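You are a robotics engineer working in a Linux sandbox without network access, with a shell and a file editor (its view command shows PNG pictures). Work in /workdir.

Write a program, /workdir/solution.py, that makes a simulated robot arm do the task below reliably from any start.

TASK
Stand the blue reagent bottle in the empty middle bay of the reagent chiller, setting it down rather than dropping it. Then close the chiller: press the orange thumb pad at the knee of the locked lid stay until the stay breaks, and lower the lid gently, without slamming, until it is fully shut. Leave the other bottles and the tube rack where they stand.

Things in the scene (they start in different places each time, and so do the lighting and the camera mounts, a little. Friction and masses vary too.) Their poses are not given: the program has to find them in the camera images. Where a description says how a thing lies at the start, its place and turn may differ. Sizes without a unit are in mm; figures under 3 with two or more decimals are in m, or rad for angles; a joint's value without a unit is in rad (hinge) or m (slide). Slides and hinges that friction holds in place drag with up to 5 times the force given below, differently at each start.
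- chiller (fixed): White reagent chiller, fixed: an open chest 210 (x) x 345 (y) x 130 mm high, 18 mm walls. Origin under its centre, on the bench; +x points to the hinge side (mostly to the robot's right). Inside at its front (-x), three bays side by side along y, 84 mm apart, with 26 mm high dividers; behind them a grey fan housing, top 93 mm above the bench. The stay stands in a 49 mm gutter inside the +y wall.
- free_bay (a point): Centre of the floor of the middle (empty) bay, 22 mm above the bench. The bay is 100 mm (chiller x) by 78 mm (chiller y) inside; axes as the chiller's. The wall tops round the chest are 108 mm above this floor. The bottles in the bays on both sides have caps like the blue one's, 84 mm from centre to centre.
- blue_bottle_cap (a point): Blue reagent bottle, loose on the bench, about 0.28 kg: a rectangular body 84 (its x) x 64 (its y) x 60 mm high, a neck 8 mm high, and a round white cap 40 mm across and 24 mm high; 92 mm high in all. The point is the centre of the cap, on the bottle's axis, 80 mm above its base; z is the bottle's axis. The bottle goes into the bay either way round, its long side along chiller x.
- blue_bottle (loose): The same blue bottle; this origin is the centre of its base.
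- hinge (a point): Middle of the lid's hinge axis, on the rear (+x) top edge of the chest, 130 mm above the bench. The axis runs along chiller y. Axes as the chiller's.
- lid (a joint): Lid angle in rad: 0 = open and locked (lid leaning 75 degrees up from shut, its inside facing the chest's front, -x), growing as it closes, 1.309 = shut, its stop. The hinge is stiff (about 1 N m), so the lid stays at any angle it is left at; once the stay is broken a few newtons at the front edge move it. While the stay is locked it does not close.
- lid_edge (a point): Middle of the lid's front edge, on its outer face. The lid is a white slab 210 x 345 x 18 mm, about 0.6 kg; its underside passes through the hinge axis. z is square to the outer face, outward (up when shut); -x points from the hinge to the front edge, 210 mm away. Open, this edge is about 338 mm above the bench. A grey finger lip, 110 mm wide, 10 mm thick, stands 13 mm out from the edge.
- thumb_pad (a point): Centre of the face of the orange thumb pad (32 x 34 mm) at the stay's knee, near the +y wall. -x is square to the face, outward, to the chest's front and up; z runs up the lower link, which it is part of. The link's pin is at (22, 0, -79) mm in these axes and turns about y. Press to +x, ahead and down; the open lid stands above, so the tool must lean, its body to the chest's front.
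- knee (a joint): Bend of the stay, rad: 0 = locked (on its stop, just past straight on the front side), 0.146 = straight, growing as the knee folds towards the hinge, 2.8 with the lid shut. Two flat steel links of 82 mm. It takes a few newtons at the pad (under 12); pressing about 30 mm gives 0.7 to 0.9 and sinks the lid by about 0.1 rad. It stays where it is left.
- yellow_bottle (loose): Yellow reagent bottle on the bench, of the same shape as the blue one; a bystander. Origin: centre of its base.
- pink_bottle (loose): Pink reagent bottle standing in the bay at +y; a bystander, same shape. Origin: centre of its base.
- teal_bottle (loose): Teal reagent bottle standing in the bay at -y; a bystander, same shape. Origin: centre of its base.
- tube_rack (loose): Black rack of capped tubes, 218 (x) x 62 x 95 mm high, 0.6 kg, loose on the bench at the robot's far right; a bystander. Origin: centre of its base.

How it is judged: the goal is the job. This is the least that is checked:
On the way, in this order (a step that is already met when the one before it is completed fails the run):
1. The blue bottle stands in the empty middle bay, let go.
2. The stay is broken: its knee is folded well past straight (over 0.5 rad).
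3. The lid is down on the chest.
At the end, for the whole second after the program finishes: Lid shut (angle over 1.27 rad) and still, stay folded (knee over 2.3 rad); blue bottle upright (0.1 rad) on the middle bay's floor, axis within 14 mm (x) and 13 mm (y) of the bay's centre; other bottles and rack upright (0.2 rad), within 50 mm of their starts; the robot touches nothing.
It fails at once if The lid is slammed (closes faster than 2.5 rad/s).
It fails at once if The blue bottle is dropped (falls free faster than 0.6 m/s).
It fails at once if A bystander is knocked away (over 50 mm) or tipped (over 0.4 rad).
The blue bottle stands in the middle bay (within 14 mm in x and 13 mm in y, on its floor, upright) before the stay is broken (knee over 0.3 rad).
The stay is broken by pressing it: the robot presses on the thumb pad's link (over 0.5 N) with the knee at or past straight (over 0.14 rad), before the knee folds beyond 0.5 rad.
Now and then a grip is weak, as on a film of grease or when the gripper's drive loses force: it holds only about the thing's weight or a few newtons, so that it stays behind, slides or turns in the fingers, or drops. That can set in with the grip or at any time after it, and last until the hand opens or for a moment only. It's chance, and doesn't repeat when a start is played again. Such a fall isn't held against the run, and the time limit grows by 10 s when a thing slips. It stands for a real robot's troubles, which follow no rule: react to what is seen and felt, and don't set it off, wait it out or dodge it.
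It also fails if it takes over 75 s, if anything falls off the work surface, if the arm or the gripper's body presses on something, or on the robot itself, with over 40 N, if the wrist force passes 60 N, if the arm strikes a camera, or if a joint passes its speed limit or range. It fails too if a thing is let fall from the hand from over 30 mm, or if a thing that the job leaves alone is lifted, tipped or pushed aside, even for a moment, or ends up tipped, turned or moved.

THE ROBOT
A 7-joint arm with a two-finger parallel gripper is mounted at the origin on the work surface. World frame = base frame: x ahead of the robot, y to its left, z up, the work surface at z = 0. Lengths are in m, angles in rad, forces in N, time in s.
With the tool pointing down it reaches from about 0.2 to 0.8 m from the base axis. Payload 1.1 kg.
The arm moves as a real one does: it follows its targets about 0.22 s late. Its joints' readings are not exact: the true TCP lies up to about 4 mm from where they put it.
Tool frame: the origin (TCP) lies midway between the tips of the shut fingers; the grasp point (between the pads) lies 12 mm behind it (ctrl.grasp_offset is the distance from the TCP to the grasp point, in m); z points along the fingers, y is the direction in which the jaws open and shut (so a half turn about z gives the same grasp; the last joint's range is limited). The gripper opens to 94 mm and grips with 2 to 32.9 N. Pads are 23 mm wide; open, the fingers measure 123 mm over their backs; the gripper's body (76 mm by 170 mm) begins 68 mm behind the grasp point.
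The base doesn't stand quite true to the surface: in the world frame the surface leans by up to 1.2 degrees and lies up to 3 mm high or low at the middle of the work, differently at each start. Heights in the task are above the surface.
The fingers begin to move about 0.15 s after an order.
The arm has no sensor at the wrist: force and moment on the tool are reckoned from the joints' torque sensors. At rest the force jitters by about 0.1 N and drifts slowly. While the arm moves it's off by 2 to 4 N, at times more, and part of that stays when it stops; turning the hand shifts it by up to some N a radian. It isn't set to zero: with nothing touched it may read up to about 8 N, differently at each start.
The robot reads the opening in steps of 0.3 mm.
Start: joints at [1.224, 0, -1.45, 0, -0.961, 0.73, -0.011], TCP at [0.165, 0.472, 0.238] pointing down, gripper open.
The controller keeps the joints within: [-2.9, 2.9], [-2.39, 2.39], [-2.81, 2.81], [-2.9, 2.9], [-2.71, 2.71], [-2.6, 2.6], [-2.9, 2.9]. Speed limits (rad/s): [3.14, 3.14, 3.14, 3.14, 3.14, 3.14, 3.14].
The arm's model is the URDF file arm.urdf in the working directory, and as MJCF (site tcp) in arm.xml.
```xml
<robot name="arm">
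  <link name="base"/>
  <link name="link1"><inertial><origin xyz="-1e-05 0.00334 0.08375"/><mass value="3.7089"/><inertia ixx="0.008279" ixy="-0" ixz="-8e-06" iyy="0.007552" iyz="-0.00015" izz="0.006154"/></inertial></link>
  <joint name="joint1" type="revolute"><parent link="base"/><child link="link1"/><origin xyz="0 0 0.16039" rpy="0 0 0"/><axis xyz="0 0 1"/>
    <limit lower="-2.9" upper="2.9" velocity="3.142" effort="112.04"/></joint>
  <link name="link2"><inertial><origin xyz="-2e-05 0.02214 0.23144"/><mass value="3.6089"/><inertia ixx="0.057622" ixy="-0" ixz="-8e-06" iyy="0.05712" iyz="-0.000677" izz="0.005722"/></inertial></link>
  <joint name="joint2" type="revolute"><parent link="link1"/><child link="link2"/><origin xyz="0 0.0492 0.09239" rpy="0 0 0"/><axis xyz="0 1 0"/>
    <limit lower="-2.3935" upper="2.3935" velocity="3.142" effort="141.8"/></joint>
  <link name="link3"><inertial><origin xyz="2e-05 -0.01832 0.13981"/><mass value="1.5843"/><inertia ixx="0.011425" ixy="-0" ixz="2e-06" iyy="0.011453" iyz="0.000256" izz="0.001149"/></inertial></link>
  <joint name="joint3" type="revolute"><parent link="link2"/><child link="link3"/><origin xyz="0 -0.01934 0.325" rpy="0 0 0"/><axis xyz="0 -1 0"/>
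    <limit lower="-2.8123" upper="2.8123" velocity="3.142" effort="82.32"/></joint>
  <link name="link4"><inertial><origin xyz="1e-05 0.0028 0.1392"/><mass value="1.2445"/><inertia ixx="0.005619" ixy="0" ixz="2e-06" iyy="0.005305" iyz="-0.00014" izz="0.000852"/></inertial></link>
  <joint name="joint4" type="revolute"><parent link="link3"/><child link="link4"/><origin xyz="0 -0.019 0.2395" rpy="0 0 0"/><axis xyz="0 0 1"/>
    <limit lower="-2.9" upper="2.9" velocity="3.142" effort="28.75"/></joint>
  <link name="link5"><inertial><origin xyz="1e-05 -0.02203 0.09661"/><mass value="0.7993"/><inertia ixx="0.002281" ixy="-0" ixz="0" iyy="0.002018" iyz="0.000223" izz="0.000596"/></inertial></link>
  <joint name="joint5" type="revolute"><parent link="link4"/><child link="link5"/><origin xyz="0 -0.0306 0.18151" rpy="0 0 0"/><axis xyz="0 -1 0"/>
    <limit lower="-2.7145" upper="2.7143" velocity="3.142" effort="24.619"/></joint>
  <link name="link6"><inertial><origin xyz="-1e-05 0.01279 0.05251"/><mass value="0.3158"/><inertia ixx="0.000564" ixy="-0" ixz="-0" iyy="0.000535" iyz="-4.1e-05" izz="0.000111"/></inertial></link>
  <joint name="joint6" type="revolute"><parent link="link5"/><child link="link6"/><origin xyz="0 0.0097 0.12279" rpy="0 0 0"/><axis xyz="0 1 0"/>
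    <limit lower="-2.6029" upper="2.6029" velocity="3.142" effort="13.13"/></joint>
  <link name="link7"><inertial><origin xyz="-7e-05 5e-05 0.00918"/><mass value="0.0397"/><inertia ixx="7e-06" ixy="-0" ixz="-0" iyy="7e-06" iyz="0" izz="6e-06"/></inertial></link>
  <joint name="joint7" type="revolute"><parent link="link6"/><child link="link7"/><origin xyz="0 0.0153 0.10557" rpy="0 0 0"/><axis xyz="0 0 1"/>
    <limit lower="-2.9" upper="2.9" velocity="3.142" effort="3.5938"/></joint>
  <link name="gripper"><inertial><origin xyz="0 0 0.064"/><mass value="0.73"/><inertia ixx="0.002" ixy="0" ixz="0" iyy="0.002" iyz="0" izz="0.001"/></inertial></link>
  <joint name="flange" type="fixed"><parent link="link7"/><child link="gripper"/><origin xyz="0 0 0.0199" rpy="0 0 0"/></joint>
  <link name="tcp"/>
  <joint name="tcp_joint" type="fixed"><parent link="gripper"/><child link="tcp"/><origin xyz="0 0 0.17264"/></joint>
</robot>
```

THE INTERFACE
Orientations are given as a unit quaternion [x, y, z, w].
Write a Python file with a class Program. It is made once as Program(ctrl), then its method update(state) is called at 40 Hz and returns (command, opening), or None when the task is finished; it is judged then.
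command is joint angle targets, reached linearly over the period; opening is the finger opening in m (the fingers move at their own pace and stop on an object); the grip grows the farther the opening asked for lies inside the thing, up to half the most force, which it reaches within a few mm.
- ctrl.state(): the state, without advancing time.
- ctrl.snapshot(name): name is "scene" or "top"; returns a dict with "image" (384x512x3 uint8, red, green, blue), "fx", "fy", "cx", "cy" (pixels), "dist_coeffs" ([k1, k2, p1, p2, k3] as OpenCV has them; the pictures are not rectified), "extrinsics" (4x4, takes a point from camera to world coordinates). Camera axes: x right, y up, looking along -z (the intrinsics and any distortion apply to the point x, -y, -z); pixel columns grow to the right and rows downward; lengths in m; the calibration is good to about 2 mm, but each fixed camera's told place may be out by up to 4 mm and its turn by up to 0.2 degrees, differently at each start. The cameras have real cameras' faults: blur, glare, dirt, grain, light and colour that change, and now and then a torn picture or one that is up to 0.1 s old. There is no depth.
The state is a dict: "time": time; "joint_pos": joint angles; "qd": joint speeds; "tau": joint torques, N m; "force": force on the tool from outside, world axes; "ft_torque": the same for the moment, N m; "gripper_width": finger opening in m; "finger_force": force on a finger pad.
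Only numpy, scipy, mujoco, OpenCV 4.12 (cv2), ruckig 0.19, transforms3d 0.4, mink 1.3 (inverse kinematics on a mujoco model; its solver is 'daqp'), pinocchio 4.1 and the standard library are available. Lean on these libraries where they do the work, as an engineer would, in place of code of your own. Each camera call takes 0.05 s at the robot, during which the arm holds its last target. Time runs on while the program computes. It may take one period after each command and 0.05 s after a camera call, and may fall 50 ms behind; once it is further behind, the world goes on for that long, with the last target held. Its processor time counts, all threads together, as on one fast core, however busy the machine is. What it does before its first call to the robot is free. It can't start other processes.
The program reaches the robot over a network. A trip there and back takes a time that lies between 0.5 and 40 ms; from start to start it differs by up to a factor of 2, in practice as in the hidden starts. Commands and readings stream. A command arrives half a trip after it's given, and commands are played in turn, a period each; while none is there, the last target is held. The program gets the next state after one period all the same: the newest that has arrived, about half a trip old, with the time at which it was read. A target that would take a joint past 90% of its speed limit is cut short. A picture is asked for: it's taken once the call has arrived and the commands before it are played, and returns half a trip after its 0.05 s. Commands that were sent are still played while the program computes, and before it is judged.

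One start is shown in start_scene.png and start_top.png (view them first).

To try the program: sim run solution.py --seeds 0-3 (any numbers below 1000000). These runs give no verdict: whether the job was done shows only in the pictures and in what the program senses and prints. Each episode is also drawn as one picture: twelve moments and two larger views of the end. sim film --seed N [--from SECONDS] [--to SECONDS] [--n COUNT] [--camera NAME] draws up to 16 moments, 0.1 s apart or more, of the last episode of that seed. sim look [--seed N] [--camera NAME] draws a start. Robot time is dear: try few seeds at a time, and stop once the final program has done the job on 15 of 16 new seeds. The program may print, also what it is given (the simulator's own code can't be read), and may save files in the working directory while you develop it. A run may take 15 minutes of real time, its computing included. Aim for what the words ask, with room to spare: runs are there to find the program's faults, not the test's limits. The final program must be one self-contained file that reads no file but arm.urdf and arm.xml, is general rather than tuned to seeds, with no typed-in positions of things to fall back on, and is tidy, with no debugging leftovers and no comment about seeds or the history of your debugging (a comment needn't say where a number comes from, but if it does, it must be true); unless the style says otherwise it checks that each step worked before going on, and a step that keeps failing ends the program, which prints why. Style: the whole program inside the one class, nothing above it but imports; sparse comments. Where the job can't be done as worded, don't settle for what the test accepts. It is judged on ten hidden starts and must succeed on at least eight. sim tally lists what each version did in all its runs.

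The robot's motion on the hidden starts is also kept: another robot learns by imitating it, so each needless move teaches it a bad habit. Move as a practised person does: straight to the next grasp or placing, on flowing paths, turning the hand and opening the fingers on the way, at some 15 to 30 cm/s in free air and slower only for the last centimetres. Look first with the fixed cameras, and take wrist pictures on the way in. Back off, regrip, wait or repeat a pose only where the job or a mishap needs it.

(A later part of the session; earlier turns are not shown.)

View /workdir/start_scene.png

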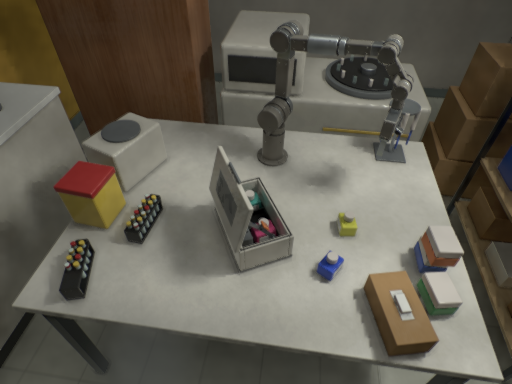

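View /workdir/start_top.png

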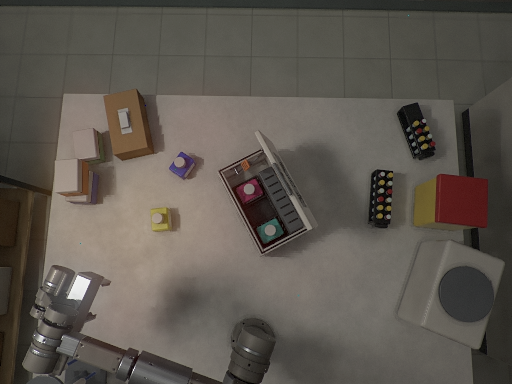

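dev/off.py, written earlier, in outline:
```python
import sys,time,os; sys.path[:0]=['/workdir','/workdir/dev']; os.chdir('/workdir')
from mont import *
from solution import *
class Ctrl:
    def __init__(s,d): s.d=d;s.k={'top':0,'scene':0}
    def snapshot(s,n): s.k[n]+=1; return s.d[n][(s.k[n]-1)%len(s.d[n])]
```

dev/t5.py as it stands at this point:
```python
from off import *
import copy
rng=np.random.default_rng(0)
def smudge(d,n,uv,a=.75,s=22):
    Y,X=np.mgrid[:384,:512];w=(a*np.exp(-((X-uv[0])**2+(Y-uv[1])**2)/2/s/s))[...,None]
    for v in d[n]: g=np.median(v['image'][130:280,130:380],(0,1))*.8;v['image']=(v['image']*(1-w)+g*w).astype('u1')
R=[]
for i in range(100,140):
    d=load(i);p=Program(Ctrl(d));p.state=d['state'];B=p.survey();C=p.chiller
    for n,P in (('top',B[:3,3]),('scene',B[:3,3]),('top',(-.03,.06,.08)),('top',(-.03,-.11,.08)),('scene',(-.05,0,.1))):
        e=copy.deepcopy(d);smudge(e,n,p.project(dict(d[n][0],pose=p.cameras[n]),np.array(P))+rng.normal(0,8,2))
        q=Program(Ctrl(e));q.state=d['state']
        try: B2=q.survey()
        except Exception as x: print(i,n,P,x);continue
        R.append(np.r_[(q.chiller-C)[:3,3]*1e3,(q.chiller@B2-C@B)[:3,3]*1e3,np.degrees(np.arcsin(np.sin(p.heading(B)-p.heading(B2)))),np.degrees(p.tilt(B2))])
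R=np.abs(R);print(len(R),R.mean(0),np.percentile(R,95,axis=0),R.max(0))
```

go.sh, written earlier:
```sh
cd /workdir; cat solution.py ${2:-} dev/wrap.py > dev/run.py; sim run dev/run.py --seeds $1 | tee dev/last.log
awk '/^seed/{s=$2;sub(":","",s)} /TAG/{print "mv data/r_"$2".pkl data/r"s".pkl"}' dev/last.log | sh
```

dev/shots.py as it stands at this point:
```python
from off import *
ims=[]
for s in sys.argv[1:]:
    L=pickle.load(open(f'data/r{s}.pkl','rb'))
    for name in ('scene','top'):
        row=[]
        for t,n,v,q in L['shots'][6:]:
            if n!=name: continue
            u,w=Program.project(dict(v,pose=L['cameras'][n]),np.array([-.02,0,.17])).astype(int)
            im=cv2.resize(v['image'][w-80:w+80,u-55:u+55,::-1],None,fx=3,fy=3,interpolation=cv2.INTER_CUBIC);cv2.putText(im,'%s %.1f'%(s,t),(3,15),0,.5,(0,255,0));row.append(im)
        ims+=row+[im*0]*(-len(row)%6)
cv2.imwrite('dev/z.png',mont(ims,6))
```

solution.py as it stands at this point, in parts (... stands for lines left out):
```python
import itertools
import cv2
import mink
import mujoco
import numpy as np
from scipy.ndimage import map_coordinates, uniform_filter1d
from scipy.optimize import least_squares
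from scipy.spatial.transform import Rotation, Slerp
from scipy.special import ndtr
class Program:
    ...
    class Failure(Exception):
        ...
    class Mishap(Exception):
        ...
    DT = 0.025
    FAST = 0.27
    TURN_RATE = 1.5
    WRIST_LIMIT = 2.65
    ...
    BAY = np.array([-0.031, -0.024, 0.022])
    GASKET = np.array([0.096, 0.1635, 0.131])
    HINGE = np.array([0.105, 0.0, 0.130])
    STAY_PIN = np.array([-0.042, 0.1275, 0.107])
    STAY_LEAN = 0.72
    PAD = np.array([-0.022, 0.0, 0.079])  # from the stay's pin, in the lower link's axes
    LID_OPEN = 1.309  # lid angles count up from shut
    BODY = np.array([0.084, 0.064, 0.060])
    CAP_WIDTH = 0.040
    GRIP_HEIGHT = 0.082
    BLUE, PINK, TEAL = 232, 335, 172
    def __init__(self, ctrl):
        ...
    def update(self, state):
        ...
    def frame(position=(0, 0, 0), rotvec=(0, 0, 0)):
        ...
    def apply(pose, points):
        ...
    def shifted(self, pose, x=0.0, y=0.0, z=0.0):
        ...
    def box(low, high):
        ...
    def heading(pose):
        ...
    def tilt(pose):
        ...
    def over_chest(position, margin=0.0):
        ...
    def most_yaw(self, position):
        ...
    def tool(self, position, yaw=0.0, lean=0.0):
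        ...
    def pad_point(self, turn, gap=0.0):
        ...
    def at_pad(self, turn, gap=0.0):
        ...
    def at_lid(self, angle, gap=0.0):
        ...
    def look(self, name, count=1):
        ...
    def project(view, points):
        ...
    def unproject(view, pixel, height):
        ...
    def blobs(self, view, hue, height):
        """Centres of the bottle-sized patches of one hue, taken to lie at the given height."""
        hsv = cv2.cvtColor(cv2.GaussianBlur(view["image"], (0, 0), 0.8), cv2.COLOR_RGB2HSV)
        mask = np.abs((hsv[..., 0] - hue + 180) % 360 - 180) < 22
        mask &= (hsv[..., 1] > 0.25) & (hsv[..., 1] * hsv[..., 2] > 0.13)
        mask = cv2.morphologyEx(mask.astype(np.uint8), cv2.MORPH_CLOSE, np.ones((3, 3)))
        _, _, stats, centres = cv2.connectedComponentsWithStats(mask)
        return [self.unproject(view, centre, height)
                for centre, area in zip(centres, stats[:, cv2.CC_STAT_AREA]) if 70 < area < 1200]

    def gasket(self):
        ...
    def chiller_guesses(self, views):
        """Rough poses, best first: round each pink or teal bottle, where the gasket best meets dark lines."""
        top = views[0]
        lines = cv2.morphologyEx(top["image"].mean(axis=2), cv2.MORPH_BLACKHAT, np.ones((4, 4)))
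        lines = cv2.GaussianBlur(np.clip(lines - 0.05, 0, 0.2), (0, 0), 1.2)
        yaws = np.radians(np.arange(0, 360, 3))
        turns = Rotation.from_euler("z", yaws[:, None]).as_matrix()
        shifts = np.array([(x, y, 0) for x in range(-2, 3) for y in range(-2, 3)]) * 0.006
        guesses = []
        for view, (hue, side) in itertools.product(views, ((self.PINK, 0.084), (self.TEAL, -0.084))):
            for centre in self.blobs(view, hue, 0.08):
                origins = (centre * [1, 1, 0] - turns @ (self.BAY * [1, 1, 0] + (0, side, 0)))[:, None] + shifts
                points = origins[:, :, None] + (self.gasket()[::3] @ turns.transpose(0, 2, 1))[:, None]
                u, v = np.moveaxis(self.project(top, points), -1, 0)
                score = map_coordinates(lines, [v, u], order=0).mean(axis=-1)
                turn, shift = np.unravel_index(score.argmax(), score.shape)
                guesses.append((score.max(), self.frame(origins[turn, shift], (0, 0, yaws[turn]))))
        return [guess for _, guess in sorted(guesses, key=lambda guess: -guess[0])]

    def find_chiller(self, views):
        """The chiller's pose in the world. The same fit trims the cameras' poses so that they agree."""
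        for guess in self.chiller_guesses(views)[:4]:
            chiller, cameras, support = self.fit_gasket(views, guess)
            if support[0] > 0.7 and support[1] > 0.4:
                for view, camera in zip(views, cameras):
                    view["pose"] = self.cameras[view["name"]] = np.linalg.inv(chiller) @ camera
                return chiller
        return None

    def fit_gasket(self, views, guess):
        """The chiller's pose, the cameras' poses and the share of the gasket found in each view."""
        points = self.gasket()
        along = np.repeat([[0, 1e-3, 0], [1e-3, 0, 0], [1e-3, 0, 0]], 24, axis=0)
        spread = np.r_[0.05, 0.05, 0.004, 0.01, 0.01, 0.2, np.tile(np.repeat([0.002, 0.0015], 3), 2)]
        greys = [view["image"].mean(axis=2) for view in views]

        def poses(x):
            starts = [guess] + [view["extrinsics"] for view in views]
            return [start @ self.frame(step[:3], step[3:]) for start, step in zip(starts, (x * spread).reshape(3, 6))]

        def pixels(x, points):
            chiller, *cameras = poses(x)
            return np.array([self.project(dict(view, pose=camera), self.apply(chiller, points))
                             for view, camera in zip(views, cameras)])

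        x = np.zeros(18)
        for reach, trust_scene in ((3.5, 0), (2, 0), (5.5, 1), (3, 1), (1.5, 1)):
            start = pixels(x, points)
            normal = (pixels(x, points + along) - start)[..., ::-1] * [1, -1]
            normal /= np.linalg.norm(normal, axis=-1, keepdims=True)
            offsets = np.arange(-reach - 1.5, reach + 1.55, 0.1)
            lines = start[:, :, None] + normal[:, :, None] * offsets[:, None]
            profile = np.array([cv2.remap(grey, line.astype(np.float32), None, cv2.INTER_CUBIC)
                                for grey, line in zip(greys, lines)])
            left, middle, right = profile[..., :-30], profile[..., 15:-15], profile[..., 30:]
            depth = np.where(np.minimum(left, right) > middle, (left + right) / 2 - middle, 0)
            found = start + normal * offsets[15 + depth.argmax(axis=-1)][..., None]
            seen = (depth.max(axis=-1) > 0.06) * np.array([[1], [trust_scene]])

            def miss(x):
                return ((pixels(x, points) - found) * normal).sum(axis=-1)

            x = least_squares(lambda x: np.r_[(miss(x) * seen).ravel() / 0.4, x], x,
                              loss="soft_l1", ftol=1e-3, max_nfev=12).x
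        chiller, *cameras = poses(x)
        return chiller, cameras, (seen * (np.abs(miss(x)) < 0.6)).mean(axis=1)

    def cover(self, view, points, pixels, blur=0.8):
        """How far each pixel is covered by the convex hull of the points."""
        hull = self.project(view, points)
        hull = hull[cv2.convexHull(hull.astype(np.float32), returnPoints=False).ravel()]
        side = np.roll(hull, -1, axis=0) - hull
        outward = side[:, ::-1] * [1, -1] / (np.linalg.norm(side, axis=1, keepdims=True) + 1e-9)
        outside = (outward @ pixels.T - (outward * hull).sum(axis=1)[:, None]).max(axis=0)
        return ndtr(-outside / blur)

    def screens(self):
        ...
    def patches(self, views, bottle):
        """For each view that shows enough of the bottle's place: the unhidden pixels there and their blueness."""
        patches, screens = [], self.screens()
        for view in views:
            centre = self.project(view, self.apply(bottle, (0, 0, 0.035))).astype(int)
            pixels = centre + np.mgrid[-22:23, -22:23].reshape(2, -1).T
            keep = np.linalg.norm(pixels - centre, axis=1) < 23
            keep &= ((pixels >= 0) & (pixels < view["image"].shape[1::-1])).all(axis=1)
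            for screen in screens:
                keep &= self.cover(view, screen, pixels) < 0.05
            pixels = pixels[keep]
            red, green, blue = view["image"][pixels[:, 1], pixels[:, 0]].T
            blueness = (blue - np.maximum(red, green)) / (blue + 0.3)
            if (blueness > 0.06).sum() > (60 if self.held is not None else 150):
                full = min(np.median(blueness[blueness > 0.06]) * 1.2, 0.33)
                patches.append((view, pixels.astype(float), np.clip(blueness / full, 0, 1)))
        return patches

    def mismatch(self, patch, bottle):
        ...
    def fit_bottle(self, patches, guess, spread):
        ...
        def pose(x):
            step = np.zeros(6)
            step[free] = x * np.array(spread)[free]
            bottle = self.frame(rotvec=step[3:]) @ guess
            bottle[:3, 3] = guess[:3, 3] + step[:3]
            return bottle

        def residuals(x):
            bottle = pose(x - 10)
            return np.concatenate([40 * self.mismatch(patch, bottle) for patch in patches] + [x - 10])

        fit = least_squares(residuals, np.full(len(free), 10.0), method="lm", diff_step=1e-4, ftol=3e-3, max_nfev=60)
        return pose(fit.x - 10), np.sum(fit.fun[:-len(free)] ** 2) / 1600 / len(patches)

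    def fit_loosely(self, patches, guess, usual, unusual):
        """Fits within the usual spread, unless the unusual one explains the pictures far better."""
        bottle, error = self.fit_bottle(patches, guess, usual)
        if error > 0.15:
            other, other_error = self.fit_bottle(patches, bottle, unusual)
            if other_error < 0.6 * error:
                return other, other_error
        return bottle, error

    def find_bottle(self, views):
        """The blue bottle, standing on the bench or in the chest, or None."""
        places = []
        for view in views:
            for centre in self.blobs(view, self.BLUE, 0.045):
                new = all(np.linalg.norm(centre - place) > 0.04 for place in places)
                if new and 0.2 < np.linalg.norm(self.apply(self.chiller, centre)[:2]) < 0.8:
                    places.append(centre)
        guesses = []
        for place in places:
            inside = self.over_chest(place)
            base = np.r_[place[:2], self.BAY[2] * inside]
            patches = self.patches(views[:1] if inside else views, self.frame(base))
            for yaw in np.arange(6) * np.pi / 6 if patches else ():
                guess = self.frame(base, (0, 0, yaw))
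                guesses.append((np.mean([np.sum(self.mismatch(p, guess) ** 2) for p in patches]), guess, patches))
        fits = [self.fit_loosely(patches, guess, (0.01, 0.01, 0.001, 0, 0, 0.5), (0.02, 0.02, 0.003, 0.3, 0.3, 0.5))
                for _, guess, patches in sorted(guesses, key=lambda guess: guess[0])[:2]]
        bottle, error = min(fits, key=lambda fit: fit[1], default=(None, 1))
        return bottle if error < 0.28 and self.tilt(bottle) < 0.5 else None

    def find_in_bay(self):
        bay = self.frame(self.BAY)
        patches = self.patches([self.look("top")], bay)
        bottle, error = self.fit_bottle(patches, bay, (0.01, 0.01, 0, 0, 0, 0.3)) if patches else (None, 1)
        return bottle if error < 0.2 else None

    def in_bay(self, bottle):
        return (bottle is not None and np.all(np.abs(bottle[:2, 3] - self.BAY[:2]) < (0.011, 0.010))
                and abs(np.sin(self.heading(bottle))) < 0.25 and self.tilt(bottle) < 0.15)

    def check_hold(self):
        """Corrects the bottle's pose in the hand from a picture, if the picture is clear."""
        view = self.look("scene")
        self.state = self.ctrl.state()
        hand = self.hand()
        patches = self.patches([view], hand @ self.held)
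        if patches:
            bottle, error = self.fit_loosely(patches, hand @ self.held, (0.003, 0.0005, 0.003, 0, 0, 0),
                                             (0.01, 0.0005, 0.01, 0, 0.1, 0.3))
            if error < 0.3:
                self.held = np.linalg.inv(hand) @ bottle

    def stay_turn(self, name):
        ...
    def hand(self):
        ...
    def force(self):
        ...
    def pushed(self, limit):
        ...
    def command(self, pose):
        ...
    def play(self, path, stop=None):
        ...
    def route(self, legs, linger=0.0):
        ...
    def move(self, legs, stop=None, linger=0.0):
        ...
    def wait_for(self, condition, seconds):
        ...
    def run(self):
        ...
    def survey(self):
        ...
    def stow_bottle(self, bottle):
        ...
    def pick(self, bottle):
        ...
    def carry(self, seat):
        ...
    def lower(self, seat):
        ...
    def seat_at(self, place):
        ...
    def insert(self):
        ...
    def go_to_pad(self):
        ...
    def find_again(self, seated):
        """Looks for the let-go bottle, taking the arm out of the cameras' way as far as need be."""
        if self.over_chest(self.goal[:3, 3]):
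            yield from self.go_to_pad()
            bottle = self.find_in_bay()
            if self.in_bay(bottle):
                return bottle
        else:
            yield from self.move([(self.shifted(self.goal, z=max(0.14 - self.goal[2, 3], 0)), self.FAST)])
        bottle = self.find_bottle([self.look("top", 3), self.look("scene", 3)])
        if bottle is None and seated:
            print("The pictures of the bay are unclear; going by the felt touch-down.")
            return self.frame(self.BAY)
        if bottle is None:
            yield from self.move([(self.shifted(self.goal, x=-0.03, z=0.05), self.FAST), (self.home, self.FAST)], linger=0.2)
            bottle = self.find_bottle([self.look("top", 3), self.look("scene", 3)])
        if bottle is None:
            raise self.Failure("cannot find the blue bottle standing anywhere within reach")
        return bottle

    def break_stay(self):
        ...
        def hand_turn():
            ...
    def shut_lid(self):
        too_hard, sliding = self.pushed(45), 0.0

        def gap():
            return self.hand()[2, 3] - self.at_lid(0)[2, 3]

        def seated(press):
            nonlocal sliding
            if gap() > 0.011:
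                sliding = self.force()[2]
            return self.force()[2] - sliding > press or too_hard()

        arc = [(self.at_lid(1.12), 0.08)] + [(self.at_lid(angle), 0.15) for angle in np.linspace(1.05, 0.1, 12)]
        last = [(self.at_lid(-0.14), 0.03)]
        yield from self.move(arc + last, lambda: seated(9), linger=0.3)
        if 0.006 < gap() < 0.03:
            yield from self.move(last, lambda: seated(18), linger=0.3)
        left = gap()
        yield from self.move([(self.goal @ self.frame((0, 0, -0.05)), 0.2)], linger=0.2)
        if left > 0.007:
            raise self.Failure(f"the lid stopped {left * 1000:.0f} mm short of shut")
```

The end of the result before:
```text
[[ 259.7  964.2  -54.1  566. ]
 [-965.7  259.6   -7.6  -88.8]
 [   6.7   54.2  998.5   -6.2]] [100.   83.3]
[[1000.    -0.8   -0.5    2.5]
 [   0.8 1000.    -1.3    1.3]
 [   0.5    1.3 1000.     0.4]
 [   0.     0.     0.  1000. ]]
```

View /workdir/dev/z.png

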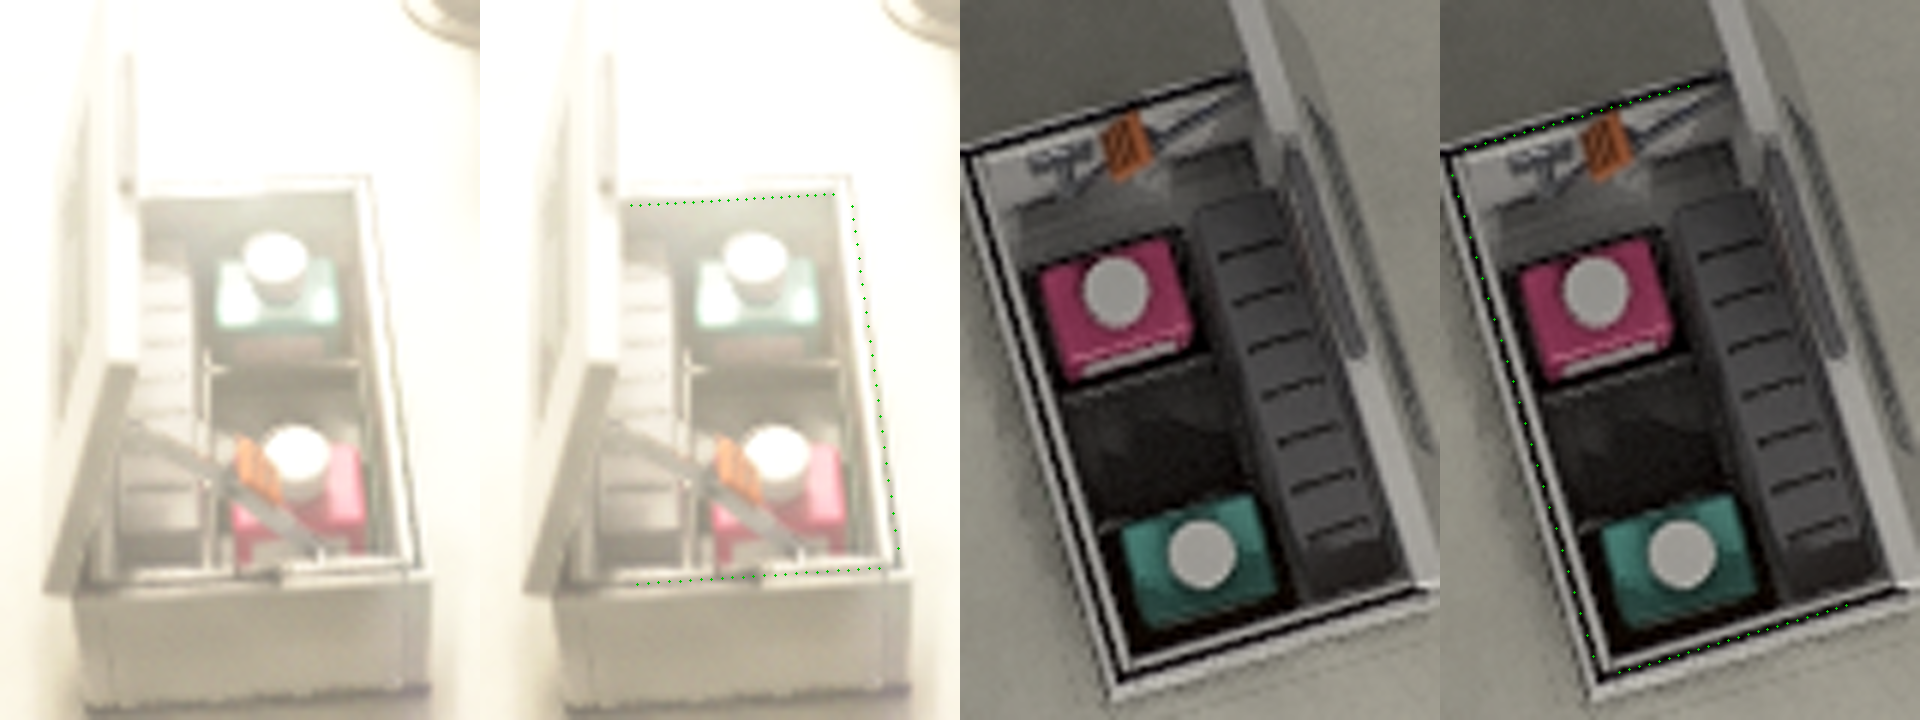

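```bash
cd /workdir; cp solution.py dev/v3.py; python - <<'E'
s=open('solution.py').read()
a=s.index("        x = np.zeros(18)");b=s.index("    def cover(")
s=s[:a]+'''        def residuals(x):
            scaled = (miss(x) * seen).ravel() / 0.3
            return np.r_[scaled / (1 + scaled ** 2) ** 0.25, x]

        def miss(x):
            return ((pixels(x, points) - found) * normal).sum(axis=-1)

        x, offsets = np.zeros(18), np.arange(-90, 91) / 10
        for slack, trust_scene in ((3, 0), (0, 0), (5, 1), (0, 1)):
            start = pixels(x, points)
            normal = (pixels(x, points + along) - start)[..., ::-1] * [1, -1]
            normal /= np.linalg.norm(normal, axis=-1, keepdims=True)
            lines = start[:, :, None] + normal[:, :, None] * offsets[:, None]
            profile = np.array([cv2.remap(grey, line.astype(np.float32), None, cv2.INTER_CUBIC)
                                for grey, line in zip(greys, lines)])
            left, right = np.roll(profile, 15, axis=-1), np.roll(profile, -15, axis=-1)
            depth = np.minimum(left, right) - profile

            # Slide the outline as a whole first, so that no single wall can settle on a neighbouring edge.
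            shifts = np.mgrid[-slack:slack + 0.1:0.5, -slack:slack + 0.1:0.5].reshape(2, -1)
            across = normal @ shifts
            hits = np.take_along_axis(depth, np.rint(across * 10).astype(int) + 90, axis=-1)
            best = (np.clip(hits, 0, 0.15).mean(axis=1) / (1 + (shifts ** 2).sum(axis=0) / 60)).argmax(axis=-1)
            near = np.abs(offsets - across[[0, 1], :, best][..., None]) < 1.5
            dip = np.where(near & (depth > 0.025), (left + right) / 2 - profile, 0)
            found = start + normal * offsets[dip.argmax(axis=-1)][..., None]
            seen = (dip.max(axis=-1) > 0) * np.array([[1], [trust_scene]])
            x = least_squares(residuals, x, ftol=1e-3, max_nfev=12).x
        chiller, *cameras = poses(x)
        return chiller, cameras, (seen * (np.abs(miss(x)) < 0.6)).mean(axis=1)

'''+s[b:]
s=s.replace("0.004, 0.01, 0.01, 0.2,","0.003, 0.008, 0.008, 0.2,")
s=s.replace("if support[0] > 0.7 and support[1] > 0.4:","if (support[0] > 0.75 or support.sum() > 1.2) and self.tilt(chiller) < 0.04:")
s=s.replace("if gap() > 0.011:","if gap() > 0.018:").replace("self.pushed(45)","self.pushed(40)").replace("seated(18)","seated(15)").replace("if 0.006 < gap() < 0.03:","if 0.007 < gap() < 0.018:")
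s=s.replace('''    def find_in_bay(self):''','''    def find_in_bay(self, tolerance):''').replace("return bottle if error < 0.2 else None","return bottle if error < tolerance else None").replace("self.find_in_bay()","self.find_in_bay(0.5 if seated else 0.2)")
s=s.replace("            if error < 0.3:\n","            if error < 0.38:\n")
s=s.replace('''            red, green, blue = view["image"][pixels[:, 1], pixels[:, 0]].T''','''            red, green, blue = cv2.GaussianBlur(view["image"], (0, 0), 0.6)[pixels[:, 1], pixels[:, 0]].T''').replace("blur=0.8","blur=0.95")
open('solution.py','w').write(s)
E
cat > dev/t7.py <<'E'
from off import *
import glob,v3
rng=np.random.default_rng(0);R=[]
for i in sorted(int(f[6:-4]) for f in glob.glob('data/s*.pkl')):
    d=load(i);p=Program(Ctrl(d));p.state=d['state'];t=time.process_time();B=p.survey();t=time.process_time()-t;o=v3.Program(Ctrl(d));o.state=d['state'];B0=o.survey()
    p2=Program(Ctrl(d));V=[p2.look('top',3),p2.look('scene',3)];g=p.chiller_guesses(V)[0]
    C,cams,sup=p.fit_gasket(V,g);out=[]
    for k in range(3):
        V2=[dict(v,extrinsics=v['extrinsics']@p.frame(rng.normal(0,.001,3),rng.normal(0,.0007,3))) for v in V]
        C2,c2,s2=p.fit_gasket(V2,g@p.frame(rng.normal(0,.002,3)*[1,1,0],(0,0,rng.normal(0,.01))))
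        P=p.gasket();out.append(max(np.abs(p.project(dict(v,pose=a),p.apply(C,P))-p.project(dict(v,pose=b),p.apply(C2,P))).max() for v,a,b in zip(V,cams,c2)))
    dC=(p.chiller-o.chiller)[:3,3]*1e3;R.append(np.r_[dC,np.degrees(p.tilt(C)),C[2,3]*1e3,B[2,3]*1e3,t*10])
    if max(out)>.5 or sup[1]<.7 or abs(dC).max()>1.2 or p.tilt(C)>.023: print(i,sup*100,np.array(out),R[-1])
R=np.array(R);print(len(R),R.mean(0),R.std(0),abs(R).max(0))
for s in (205,207,120,206,203):
    L=pickle.load(open(f'data/r{s}.pkl','rb'));t,n,v,q=[x for x in L['shots'][6:] if x[1]=='top'][0];p=Program(Ctrl({n:[v]}));p.cameras=L['cameras'];p.chiller=L['chiller'];p.state=dict(joint_pos=q,gripper_width=0)
    b=p.frame(p.BAY);B,e=p.fit_bottle(p.patches([p.look('top')],b),b,(.01,.01,0,0,0,.3));print(s,B[:3,3]*1e3,round(e,2))
E
python dev/t7.py; python dev/t5.py
```

```text
9 [100.   86.1] [0. 4. 0.] [ 0.4 -0.2  0.3  0.6 -1.5  1.8  3.6]
23 [100.   93.1] [0.1 3.4 3.4] [-0.3 -0.  -0.6  0.3  2.4 -1.9  3.5]
110 [100.   86.1] [0.1 0.1 0. ] [ 1.9  0.4 -1.1  1.  -3.4  1.5  4.7]
113 [95.8 95.8] [0.1 3.  0. ] [ 2.7 -5.1 -0.   0.5  0.9 -0.3  4.2]
203 [100.  75.] [0.1 0.  0. ] [-6.7 -1.5  8.2  0.3  2.  -0.4  3.5]
65 [ 0.1 -0.2  0.2  0.6 -0.1  1.1  3.8] [1.  0.7 1.1 0.3 1.6 1.3 0.5] [6.7 5.1 8.2 1.1 3.4 3.8 4.9]
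205 [-29.1 -22.6  22. ] 0.21
207 [-29.1 -25.   22. ] 0.37
120 [-29.  -23.2  22. ] 0.16
206 [-28.1 -23.   22. ] 0.04
203 [-27.8 -17.5  22. ] 0.07
200 [0.1 0.1 0.1 0.1 0.1 0.2 0.2 0. ] [0.1 0.1 0.2 0.4 0.4 0.8 0.6 0. ] [3.7 5.8 0.5 2.  1.6 1.5 3.8 0. ]
```

```bash
cd /workdir; cat > dev/t8.py <<'E'
from off import *
src=open('solution.py').read().replace("            x = least_squares(residuals, x, ftol=1e-3, max_nfev=12).x\n","            r = least_squares(residuals, x, ftol=1e-3, max_nfev=12);x=r.x;print(shifts[:,best].T.ravel(),seen.reshape(6,24).sum(1),(seen*(abs(miss(x))<.6)).reshape(6,24).sum(1),r.nfev,r.status,round(r.cost),(x*spread)[:6]*1e3, (np.clip(hits,0,.15).mean(1)[1].max()*100).round(1))\n")
G={};exec(src,G);rng=np.random.default_rng(1)
for i in (113,23,9):
    d=load(i);p=G['Program'](Ctrl(d));V=[p.look('top',3),p.look('scene',3)];g=p.chiller_guesses(V)[0]
    for k in range(3):
        print(i);V2=[dict(v,extrinsics=v['extrinsics']@p.frame(k*rng.normal(0,.001,3),k*rng.normal(0,.0007,3))) for v in V]
        p.fit_gasket(V2,g@p.frame(k*rng.normal(0,.002,3)*[1,1,0],(0,0,k*rng.normal(0,.01))))
E
python dev/t8.py
```

```text
113
[ 0.5 -0.5  2.5 -1.5] [22 24 24  0  0  0] [22 24 24  0  0  0] 5 2 2 [ 1.   1.   0.3  0.3  0.8 -6.2] 12.1
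[0. 0. 0. 0.] [22 24 24  0  0  0] [21 24 24  0  0  0] 3 2 4 [ 1.1  0.9  0.4  0.5  0.2 -6.3] 0.4
[ 0.  -0.5  3.  -1.5] [22 24 24 24 24 19] [21 24 24 24 24 19] 10 2 16 [-6.6 -0.1  0.7  1.9  7.3 -3.5] 12.2
[0. 0. 0. 0.] [22 24 24 24 24 22] [21 24 24 24 24 21] 3 2 16 [-6.6 -0.1  0.9  1.7  7.7 -3.9] 13.0
113
[ 0.5  0.   3.  -1.5] [22 24 24  0  0  0] [21 24 24  0  0  0] 3 2 5 [ 0.4  0.1 -0.1 -0.4  0.8  4.6] 10.2
[0. 0. 0. 0.] [22 24 24  0  0  0] [21 24 24  0  0  0] 3 2 5 [ 0.5  0.1 -0.1 -0.2  0.4  3.5] 0.5
[ 0.  -0.5  3.5 -1.5] [22 24 24 24 24 19] [21 24 24 24 24 18] 11 2 17 [-7.7 -0.7 -0.   3.6  6.4  7.6] 11.8
[0. 0. 0. 0.] [22 24 24 24 24 22] [21 24 24 24 24 22] 3 2 17 [-7.8 -0.8 -0.3  3.7  8.1  7.3] 13.0
113
[-2.  -0.5  3.  -1.5] [24 24 24  0  0  0] [24 24 24  0  0  0] 7 2 3 [-8.2  4.9  1.5  2.2  0.9  1.8] 11.1
[0. 0. 0. 0.] [24 24 24  0  0  0] [24 24 24  0  0  0] 3 2 3 [-8.2  4.9  1.5  2.4  0.6  2.3] 0.1
[ 0.   0.   0.5 -1.5] [24 24 24 24 24 19] [24 24 24 24 24 19] 6 2 9 [-10.7   2.5   1.7   5.9   6.3   4.1] 11.4
[0. 0. 0. 0.] [24 24 24 24 24 21] [24 24 24 24 24 21] 3 2 9 [-10.9   2.5   1.4   6.2   7.8   3.9] 13.0
23
[-2.   0.   3.  -0.5] [24 24 24  0  0  0] [24 24 24  0  0  0] 7 2 3 [-9.9  1.2  2.8  4.1 -0.6  3.3] 9.4
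[0. 0. 0. 0.] [24 24 24  0  0  0] [24 24 24  0  0  0] 3 2 4 [-9.8  1.2  2.8  4.  -1.   3.3] 9.9
[0.  0.  0.5 0. ] [24 24 24 24 20 24] [24 24 24 24 20 24] 5 2 7 [-11.3   1.4   2.4   5.2   2.7   5.2] 10.0
[0. 0. 0. 0.] [24 24 24 24 19 24] [24 24 24 24 19 24] 3 2 7 [-11.4   1.4   2.4   4.9   3.6   4.7] 10.9
23
[-2. -1.  3.  0.] [24 24 24  0  0  0] [24 24 24  0  0  0] 10 2 3 [-7.4  4.   3.   4.2 -0.5  7.6] 8.7
[0. 0. 0. 0.] [24 24 24  0  0  0] [24 24 24  0  0  0] 3 2 4 [-7.4  4.   3.   4.1 -0.7  8. ] 5.0
[0. 0. 1. 0.] [24 24 24 24 19 24] [24 24 24 24 19 24] 5 2 8 [-10.4   4.2   2.8   5.4   3.4  10.1] 10.0
[0. 0. 0. 0.] [24 24 24 24 19 24] [24 24 24 24 19 24] 3 2 8 [-10.4   4.1   2.7   5.2   3.4   9.7] 10.9
23
[-1.5  0.   1.  -1. ] [24 24 24  0  0  0] [15 24 24  0  0  0] 12 2 48 [-8.4  0.7  1.9  5.  -4.9 39. ] 5.6
[0. 0. 0. 0.] [24 24 24  0  0  0] [24 24 24  0  0  0] 5 2 3 [-9.7  0.5  0.8  1.  -0.7 49.3] 10.5
[ 0.   0.   0.  -0.5] [24 24 24 24 20 24] [24 24 24 24 20 24] 4 2 6 [-9.4  0.1  0.8  1.9  2.1 50.5] 10.0
[0. 0. 0. 0.] [24 24 24 24 20 24] [24 24 24 24 20 24] 3 2 6 [-9.4  0.1  0.6  1.8  2.5 50.8] 10.9
9
[-3.  -2.5  2.5 -1.5] [24 24 24  0  0  0] [24 24 24  0  0  0] 9 2 3 [-8.3 14.  -2.6 -4.3  0.3  8.7] 6.4
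[0. 0. 0. 0.] [24 24 24  0  0  0] [24 24 24  0  0  0] 3 2 2 [-8.4 14.  -2.7 -4.5 -0.2  9.6] 0.4
[ 0.   0.   0.5 -1. ] [24 24 24 24 24 16] [24 24 24 24 24 14] 5 2 10 [-10.5  12.5  -1.3  -9.    2.8  10.2] 12.4
[0. 0. 0. 0.] [24 24 24 24 24 17] [24 24 24 24 24 14] 3 2 10 [-10.6  12.3  -1.5  -9.2   3.4   9.7] 12.6
9
[-3.   1.5  3.   3. ] [24 22 24  0  0  0] [24 18 21  0  0  0] 8 2 26 [-13.    0.2   5.4   7.8  -2.7   5.1] 4.6
[0. 0. 0. 0.] [24 20 24  0  0  0] [24 17 22  0  0  0] 4 2 20 [-13.2  -0.    5.3   7.2  -1.1   4.1] 2.2
[0.  0.  3.  4.5] [23 20 24 23 24 15] [23 17 21 23 24 14] 7 2 38 [-16.2   7.4   3.5  -3.9   3.5   3.9] 9.5
[0. 0. 0. 0.] [24 21 24 24 24 17] [24 15 22 24 24 14] 4 2 44 [-16.2   7.    4.6 -10.2   5.6   3.8] 11.6
9
[-2.  -1.5  2.5  2. ] [24 24 24  0  0  0] [24 24 24  0  0  0] 8 2 3 [-4.8  8.7 -2.9 -4.9  0.4 10.2] 10.3
[0. 0. 0. 0.] [24 24 24  0  0  0] [24 24 24  0  0  0] 3 2 3 [-4.8  8.7 -3.1 -5.1 -0.  10.7] 11.5
[ 0.   0.   0.5 -0.5] [24 24 24 24 24 17] [24 24 24 24 24 15] 5 2 9 [-5.7  7.9 -2.3 -8.5  1.9 10.5] 12.4
[0. 0. 0. 0.] [24 24 24 24 24 17] [24 24 24 24 24 14] 3 2 10 [-5.8  7.8 -2.4 -8.3  2.1 10.2] 12.6
```

```bash
cd /workdir; python - <<'E'
s=open('solution.py').read()
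s=s.replace("np.ones((4, 4))","np.ones((3, 3))").replace("np.clip(lines - 0.05, 0, 0.2)","np.clip(lines - 0.03, 0, 0.3)")
s=s.replace("((3, 0), (0, 0), (5, 1), (0, 1))","((4, 0), (4, 0), (5, 1), (0, 1))")
s=s.replace("best = (np.clip(hits, 0, 0.15).mean(axis=1) / (1 + (shifts ** 2).sum(axis=0) / 60)).argmax(axis=-1)","best = np.sqrt(np.maximum(hits - 0.02, 0)).mean(axis=1).argmax(axis=-1)")
s=s.replace("across[[0, 1], :, best][..., None]) < 1.5","across[[0, 1], :, best][..., None]) < (1.5 if trust_scene else 2.0)")
open('solution.py','w').write(s)
E
sed -i 's/B\[2,3\]\*1e3,t\*10/B[2,3]*1e3,t*10,np.linalg.norm((g-C)[:2,3])*1e3,np.degrees(p.heading(g)-p.heading(C))/; s/for k in range(3)/for k in range(5)/' dev/t7.py; python dev/t7.py; python dev/t5.py
```

```text
110 [100.   86.1] [0.  0.1 0.  0.  0.1] [ 1.9  0.4 -1.1  1.  -3.4  1.5  3.4  6.9 -0.2]
203 [100.  75.] [0.1 0.  0.  0.  0.1] [-6.7 -1.4  8.1  0.3  1.9 -0.5  4.   7.5 -0.2]
65 [ 0.  -0.1  0.2  0.6 -0.1  1.1  3.7  3.4  0.2] [1.  0.3 1.1 0.3 1.6 1.3 0.5 1.8 0.9] [6.7 1.4 8.1 1.1 3.4 3.7 4.8 7.7 2.3]
205 [-29.1 -22.6  22. ] 0.21
207 [-29.1 -25.   22. ] 0.37
120 [-29.  -23.2  22. ] 0.16
206 [-28.1 -23.   22. ] 0.04
203 [-27.8 -17.5  22. ] 0.07
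200 [0.  0.  0.1 0.1 0.1 0.2 0.1 0. ] [0.1 0.1 0.2 0.4 0.3 0.6 0.6 0. ] [0.1 0.2 0.2 0.5 0.6 1.4 1.2 0. ]
```

```bash
cd /workdir; python - <<'E'
s=open('solution.py').read()
s=s.replace("< (0.011, 0.010))","< (0.012, 0.011))")
s=s.replace('''        view = self.look("scene")
        self.state = self.ctrl.state()
        hand = self.hand()
''','''        before = self.hand()
        view = self.look("scene")
        self.state = self.ctrl.state()
        hand = self.shifted(self.hand(), *(before - self.hand())[:3, 3] / 2)
''')
open('solution.py','w').write(s)
import pickle,glob,numpy as np
for f in sorted(glob.glob('data/r[0-9]*.pkl')):
    A=np.array(pickle.load(open(f,'rb'))['log']);m=(A[:,-1]==.025)&(abs(A[:,10]-.0395)<.001)
    if (A[m,11]<12).sum()>2: print(f,(A[m,11]<12).sum())
E
cat >> dev/inj.py <<'E'
    def pick(s,b):
        if MODE[0]=='hold' and not getattr(s,'once',0):
            s.once=1;D=s.frame(*MODE[1]);yield from P0.pick(s,b@D)
        else: yield from P0.pick(s,b)
E
t(){ (echo "MODE=$2"; cat dev/inj.py) > dev/inj_.py; bash dev/go.sh $1 dev/inj_.py | grep -v 'drawn\|TAG\| run$\|printed\|top., .scene'; }
t 203 "('none',)"; t 30 "('hold',((0,0,.013),(0,0,0)))"; t 31 "('hold',((0,0,0),(0,0,.25)))"; t 32 "('hold',((0,0,0),(0,0,-.6)))"; t 33 "('drop',lambda b:b[0]>-.24)"
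```

```text
seed 203: ran (18.17 s, 0.1 s of it while the program computed)
  peaks (forces smoothed over 0.04 s; joint_speed as a share of its limit): {'wrist_N': 21.77, 'joint_speed': 0.61}
    2.9 pick [-495.9   29.3   -0.5] yaw 1.30 ff 16.5 w 39.5
       fit ['scene'] [-31.5 -23.  144.1] -> [-32.1 -22.9 146. ] yaw 0.2 tilt 0.2 e 0.18
       fit ['scene'] [-32.1 -22.9 146. ] -> [-32.6 -22.8 146.3] yaw 1.1 tilt 1.3 e 0.18
    7.6 lower z [-31.1 -24.   26.2] [-2.  -2.9 11.1] [-0.21  0.26  0.02]
       fit ['top'] [-31. -24.  22.] -> [-30.5 -21.6  22. ] yaw 1.1 tilt 0.0 e 0.06
       stay top 0.38
    lowest 145.7
    Done: the bottle is in its bay and the lid is shut.
seed 30: ran (17.88 s, 0.17 s of it while the program computed)
  peaks (forces smoothed over 0.04 s; joint_speed as a share of its limit): {'wrist_N': 14.91, 'joint_speed': 0.42}
    3.4 pick [-344.   184.4   -1.3] yaw 0.63 ff 16.5 w 39.0
       fit ['scene'] [-31.  -23.6 144.9] -> [-29.8 -23.4 136.8] yaw 0.1 tilt 0.3 e 0.06
    7.6 lower z [-30.8 -23.9  26.9] [ 1.5 -2.9  8.3] [-0.67 -0.09 -0.1 ]
       fit ['top'] [-31. -24.  22.] -> [-30.4 -24.2  22. ] yaw -1.7 tilt 0.0 e 0.03
       stay top 0.46
    lowest 147.4
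    Done: the bottle is in its bay and the lid is shut.
seed 31: ran (18.83 s, 0.12 s of it while the program computed)
  peaks (forces smoothed over 0.04 s; joint_speed as a share of its limit): {'wrist_N': 19.76, 'joint_speed': 0.48}
    3.0 pick [-593.1  204.5    1.4] yaw -0.80 ff 16.5 w 39.2
       fit ['scene'] [-30.7 -23.5 145.2] -> [-25.4 -23.3 145.3] yaw -0.1 tilt 0.3 e 0.25
       fit ['scene'] [-25.4 -23.3 145.3] -> [-29.5 -23.3 144.7] yaw -15.9 tilt 0.4 e 0.05
    8.4 lower z [-30.3 -23.6  23.8] [-2.1 -3.7  9.9] [-0.35  0.38  0.13]
       fit ['top'] [-31. -24.  22.] -> [-27.9 -20.6  22. ] yaw -0.1 tilt 0.0 e 0.07
       stay top 0.38
    lowest 144.1
    Done: the bottle is in its bay and the lid is shut.
seed 32: ran (27.14 s, 0.19 s of it while the program computed)
  peaks (forces smoothed over 0.04 s; joint_speed as a share of its limit): {'wrist_N': 21.83, 'joint_speed': 0.63}
    2.8 pick [-383.8  -46.4   -0.4] yaw 1.06 ff 16.5 w 39.2
       fit ['scene'] [-30.6 -22.5 144.9] -> [-33.2 -22.6 142.7] yaw 0.2 tilt 0.3 e 0.51
       fit ['scene'] [-33.2 -22.6 142.7] -> [-34.2 -22.7 146.6] yaw 36.0 tilt 2.0 e 0.05
    The bottle will not go in as it is held; standing it on the bench to take it anew.
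    9.4 lower z [-387.7  -47.1    1.3] [-0.7 -1.9 10.8] [-0.42 -0.02  0.11]
       fit ['scene'] [-371.3  -43.3    0. ] -> [-3.875e+02 -4.690e+01 -3.000e-01] yaw 37.3 tilt 0.0 e 0.04
       fit ['scene'] [-371.3  -43.3    0. ] -> [-3.875e+02 -4.690e+01 -3.000e-01] yaw 37.5 tilt 0.0 e 0.04
    12.3 pick [-3.875e+02 -4.690e+01 -3.000e-01] yaw 0.65 ff 16.5 w 39.5
       fit ['scene'] [-30.8 -22.4 145.1] -> [-29.5 -22.6 147.5] yaw 0.1 tilt 0.3 e 0.05
    16.6 lower z [-29.6 -24.2  25.6] [ 1.6 -2.5 11.7] [-0.52 -0.32  0.04]
       fit ['top'] [-31. -24.  22.] -> [-29.4 -22.6  22. ] yaw -1.9 tilt 0.0 e 0.04
       stay top 0.38
    lowest 143.8
    Done: the bottle is in its bay and the lid is shut.
seed 33: ran (22.29 s, 0.22 s of it while the program computed)
  peaks (forces smoothed over 0.04 s; joint_speed as a share of its limit): {'wrist_N': 16.86, 'joint_speed': 0.31}
    3.1 pick [-420.4  143.7    1.1] yaw 0.07 ff 16.5 w 39.2
    INJECT [-0.23511099  0.0665428   0.1658114 ]
    Mishap: the bottle is not in the fingers
       fit ['scene'] [-205.4   87.7    0. ] -> [-187.2   60.8   -0.2] yaw 177.5 tilt 0.0 e 0.04
       fit ['scene'] [-205.4   87.7    0. ] -> [-187.3   60.8   -0.2] yaw -2.4 tilt 0.0 e 0.04
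    8.1 pick [-187.3   60.8   -0.2] yaw -0.04 ff 16.5 w 39.5
       fit ['scene'] [-32.3 -24.3 141.6] -> [-32.4 -24.2 144.4] yaw 0.0 tilt 0.1 e 0.26
       fit ['scene'] [-32.4 -24.2 144.4] -> [-30.7 -24.1 144.5] yaw 1.5 tilt 3.0 e 0.25
    11.8 lower z [-30.5 -23.9  24.7] [ 2.  -1.2  7.5] [-0.17 -0.28  0.05]
       fit ['top'] [-31. -24.  22.] -> [-29.8 -21.5  22. ] yaw -0.8 tilt 0.0 e 0.05
       stay top 0.36
    lowest 144.5
    Done: the bottle is in its bay and the lid is shut.
```

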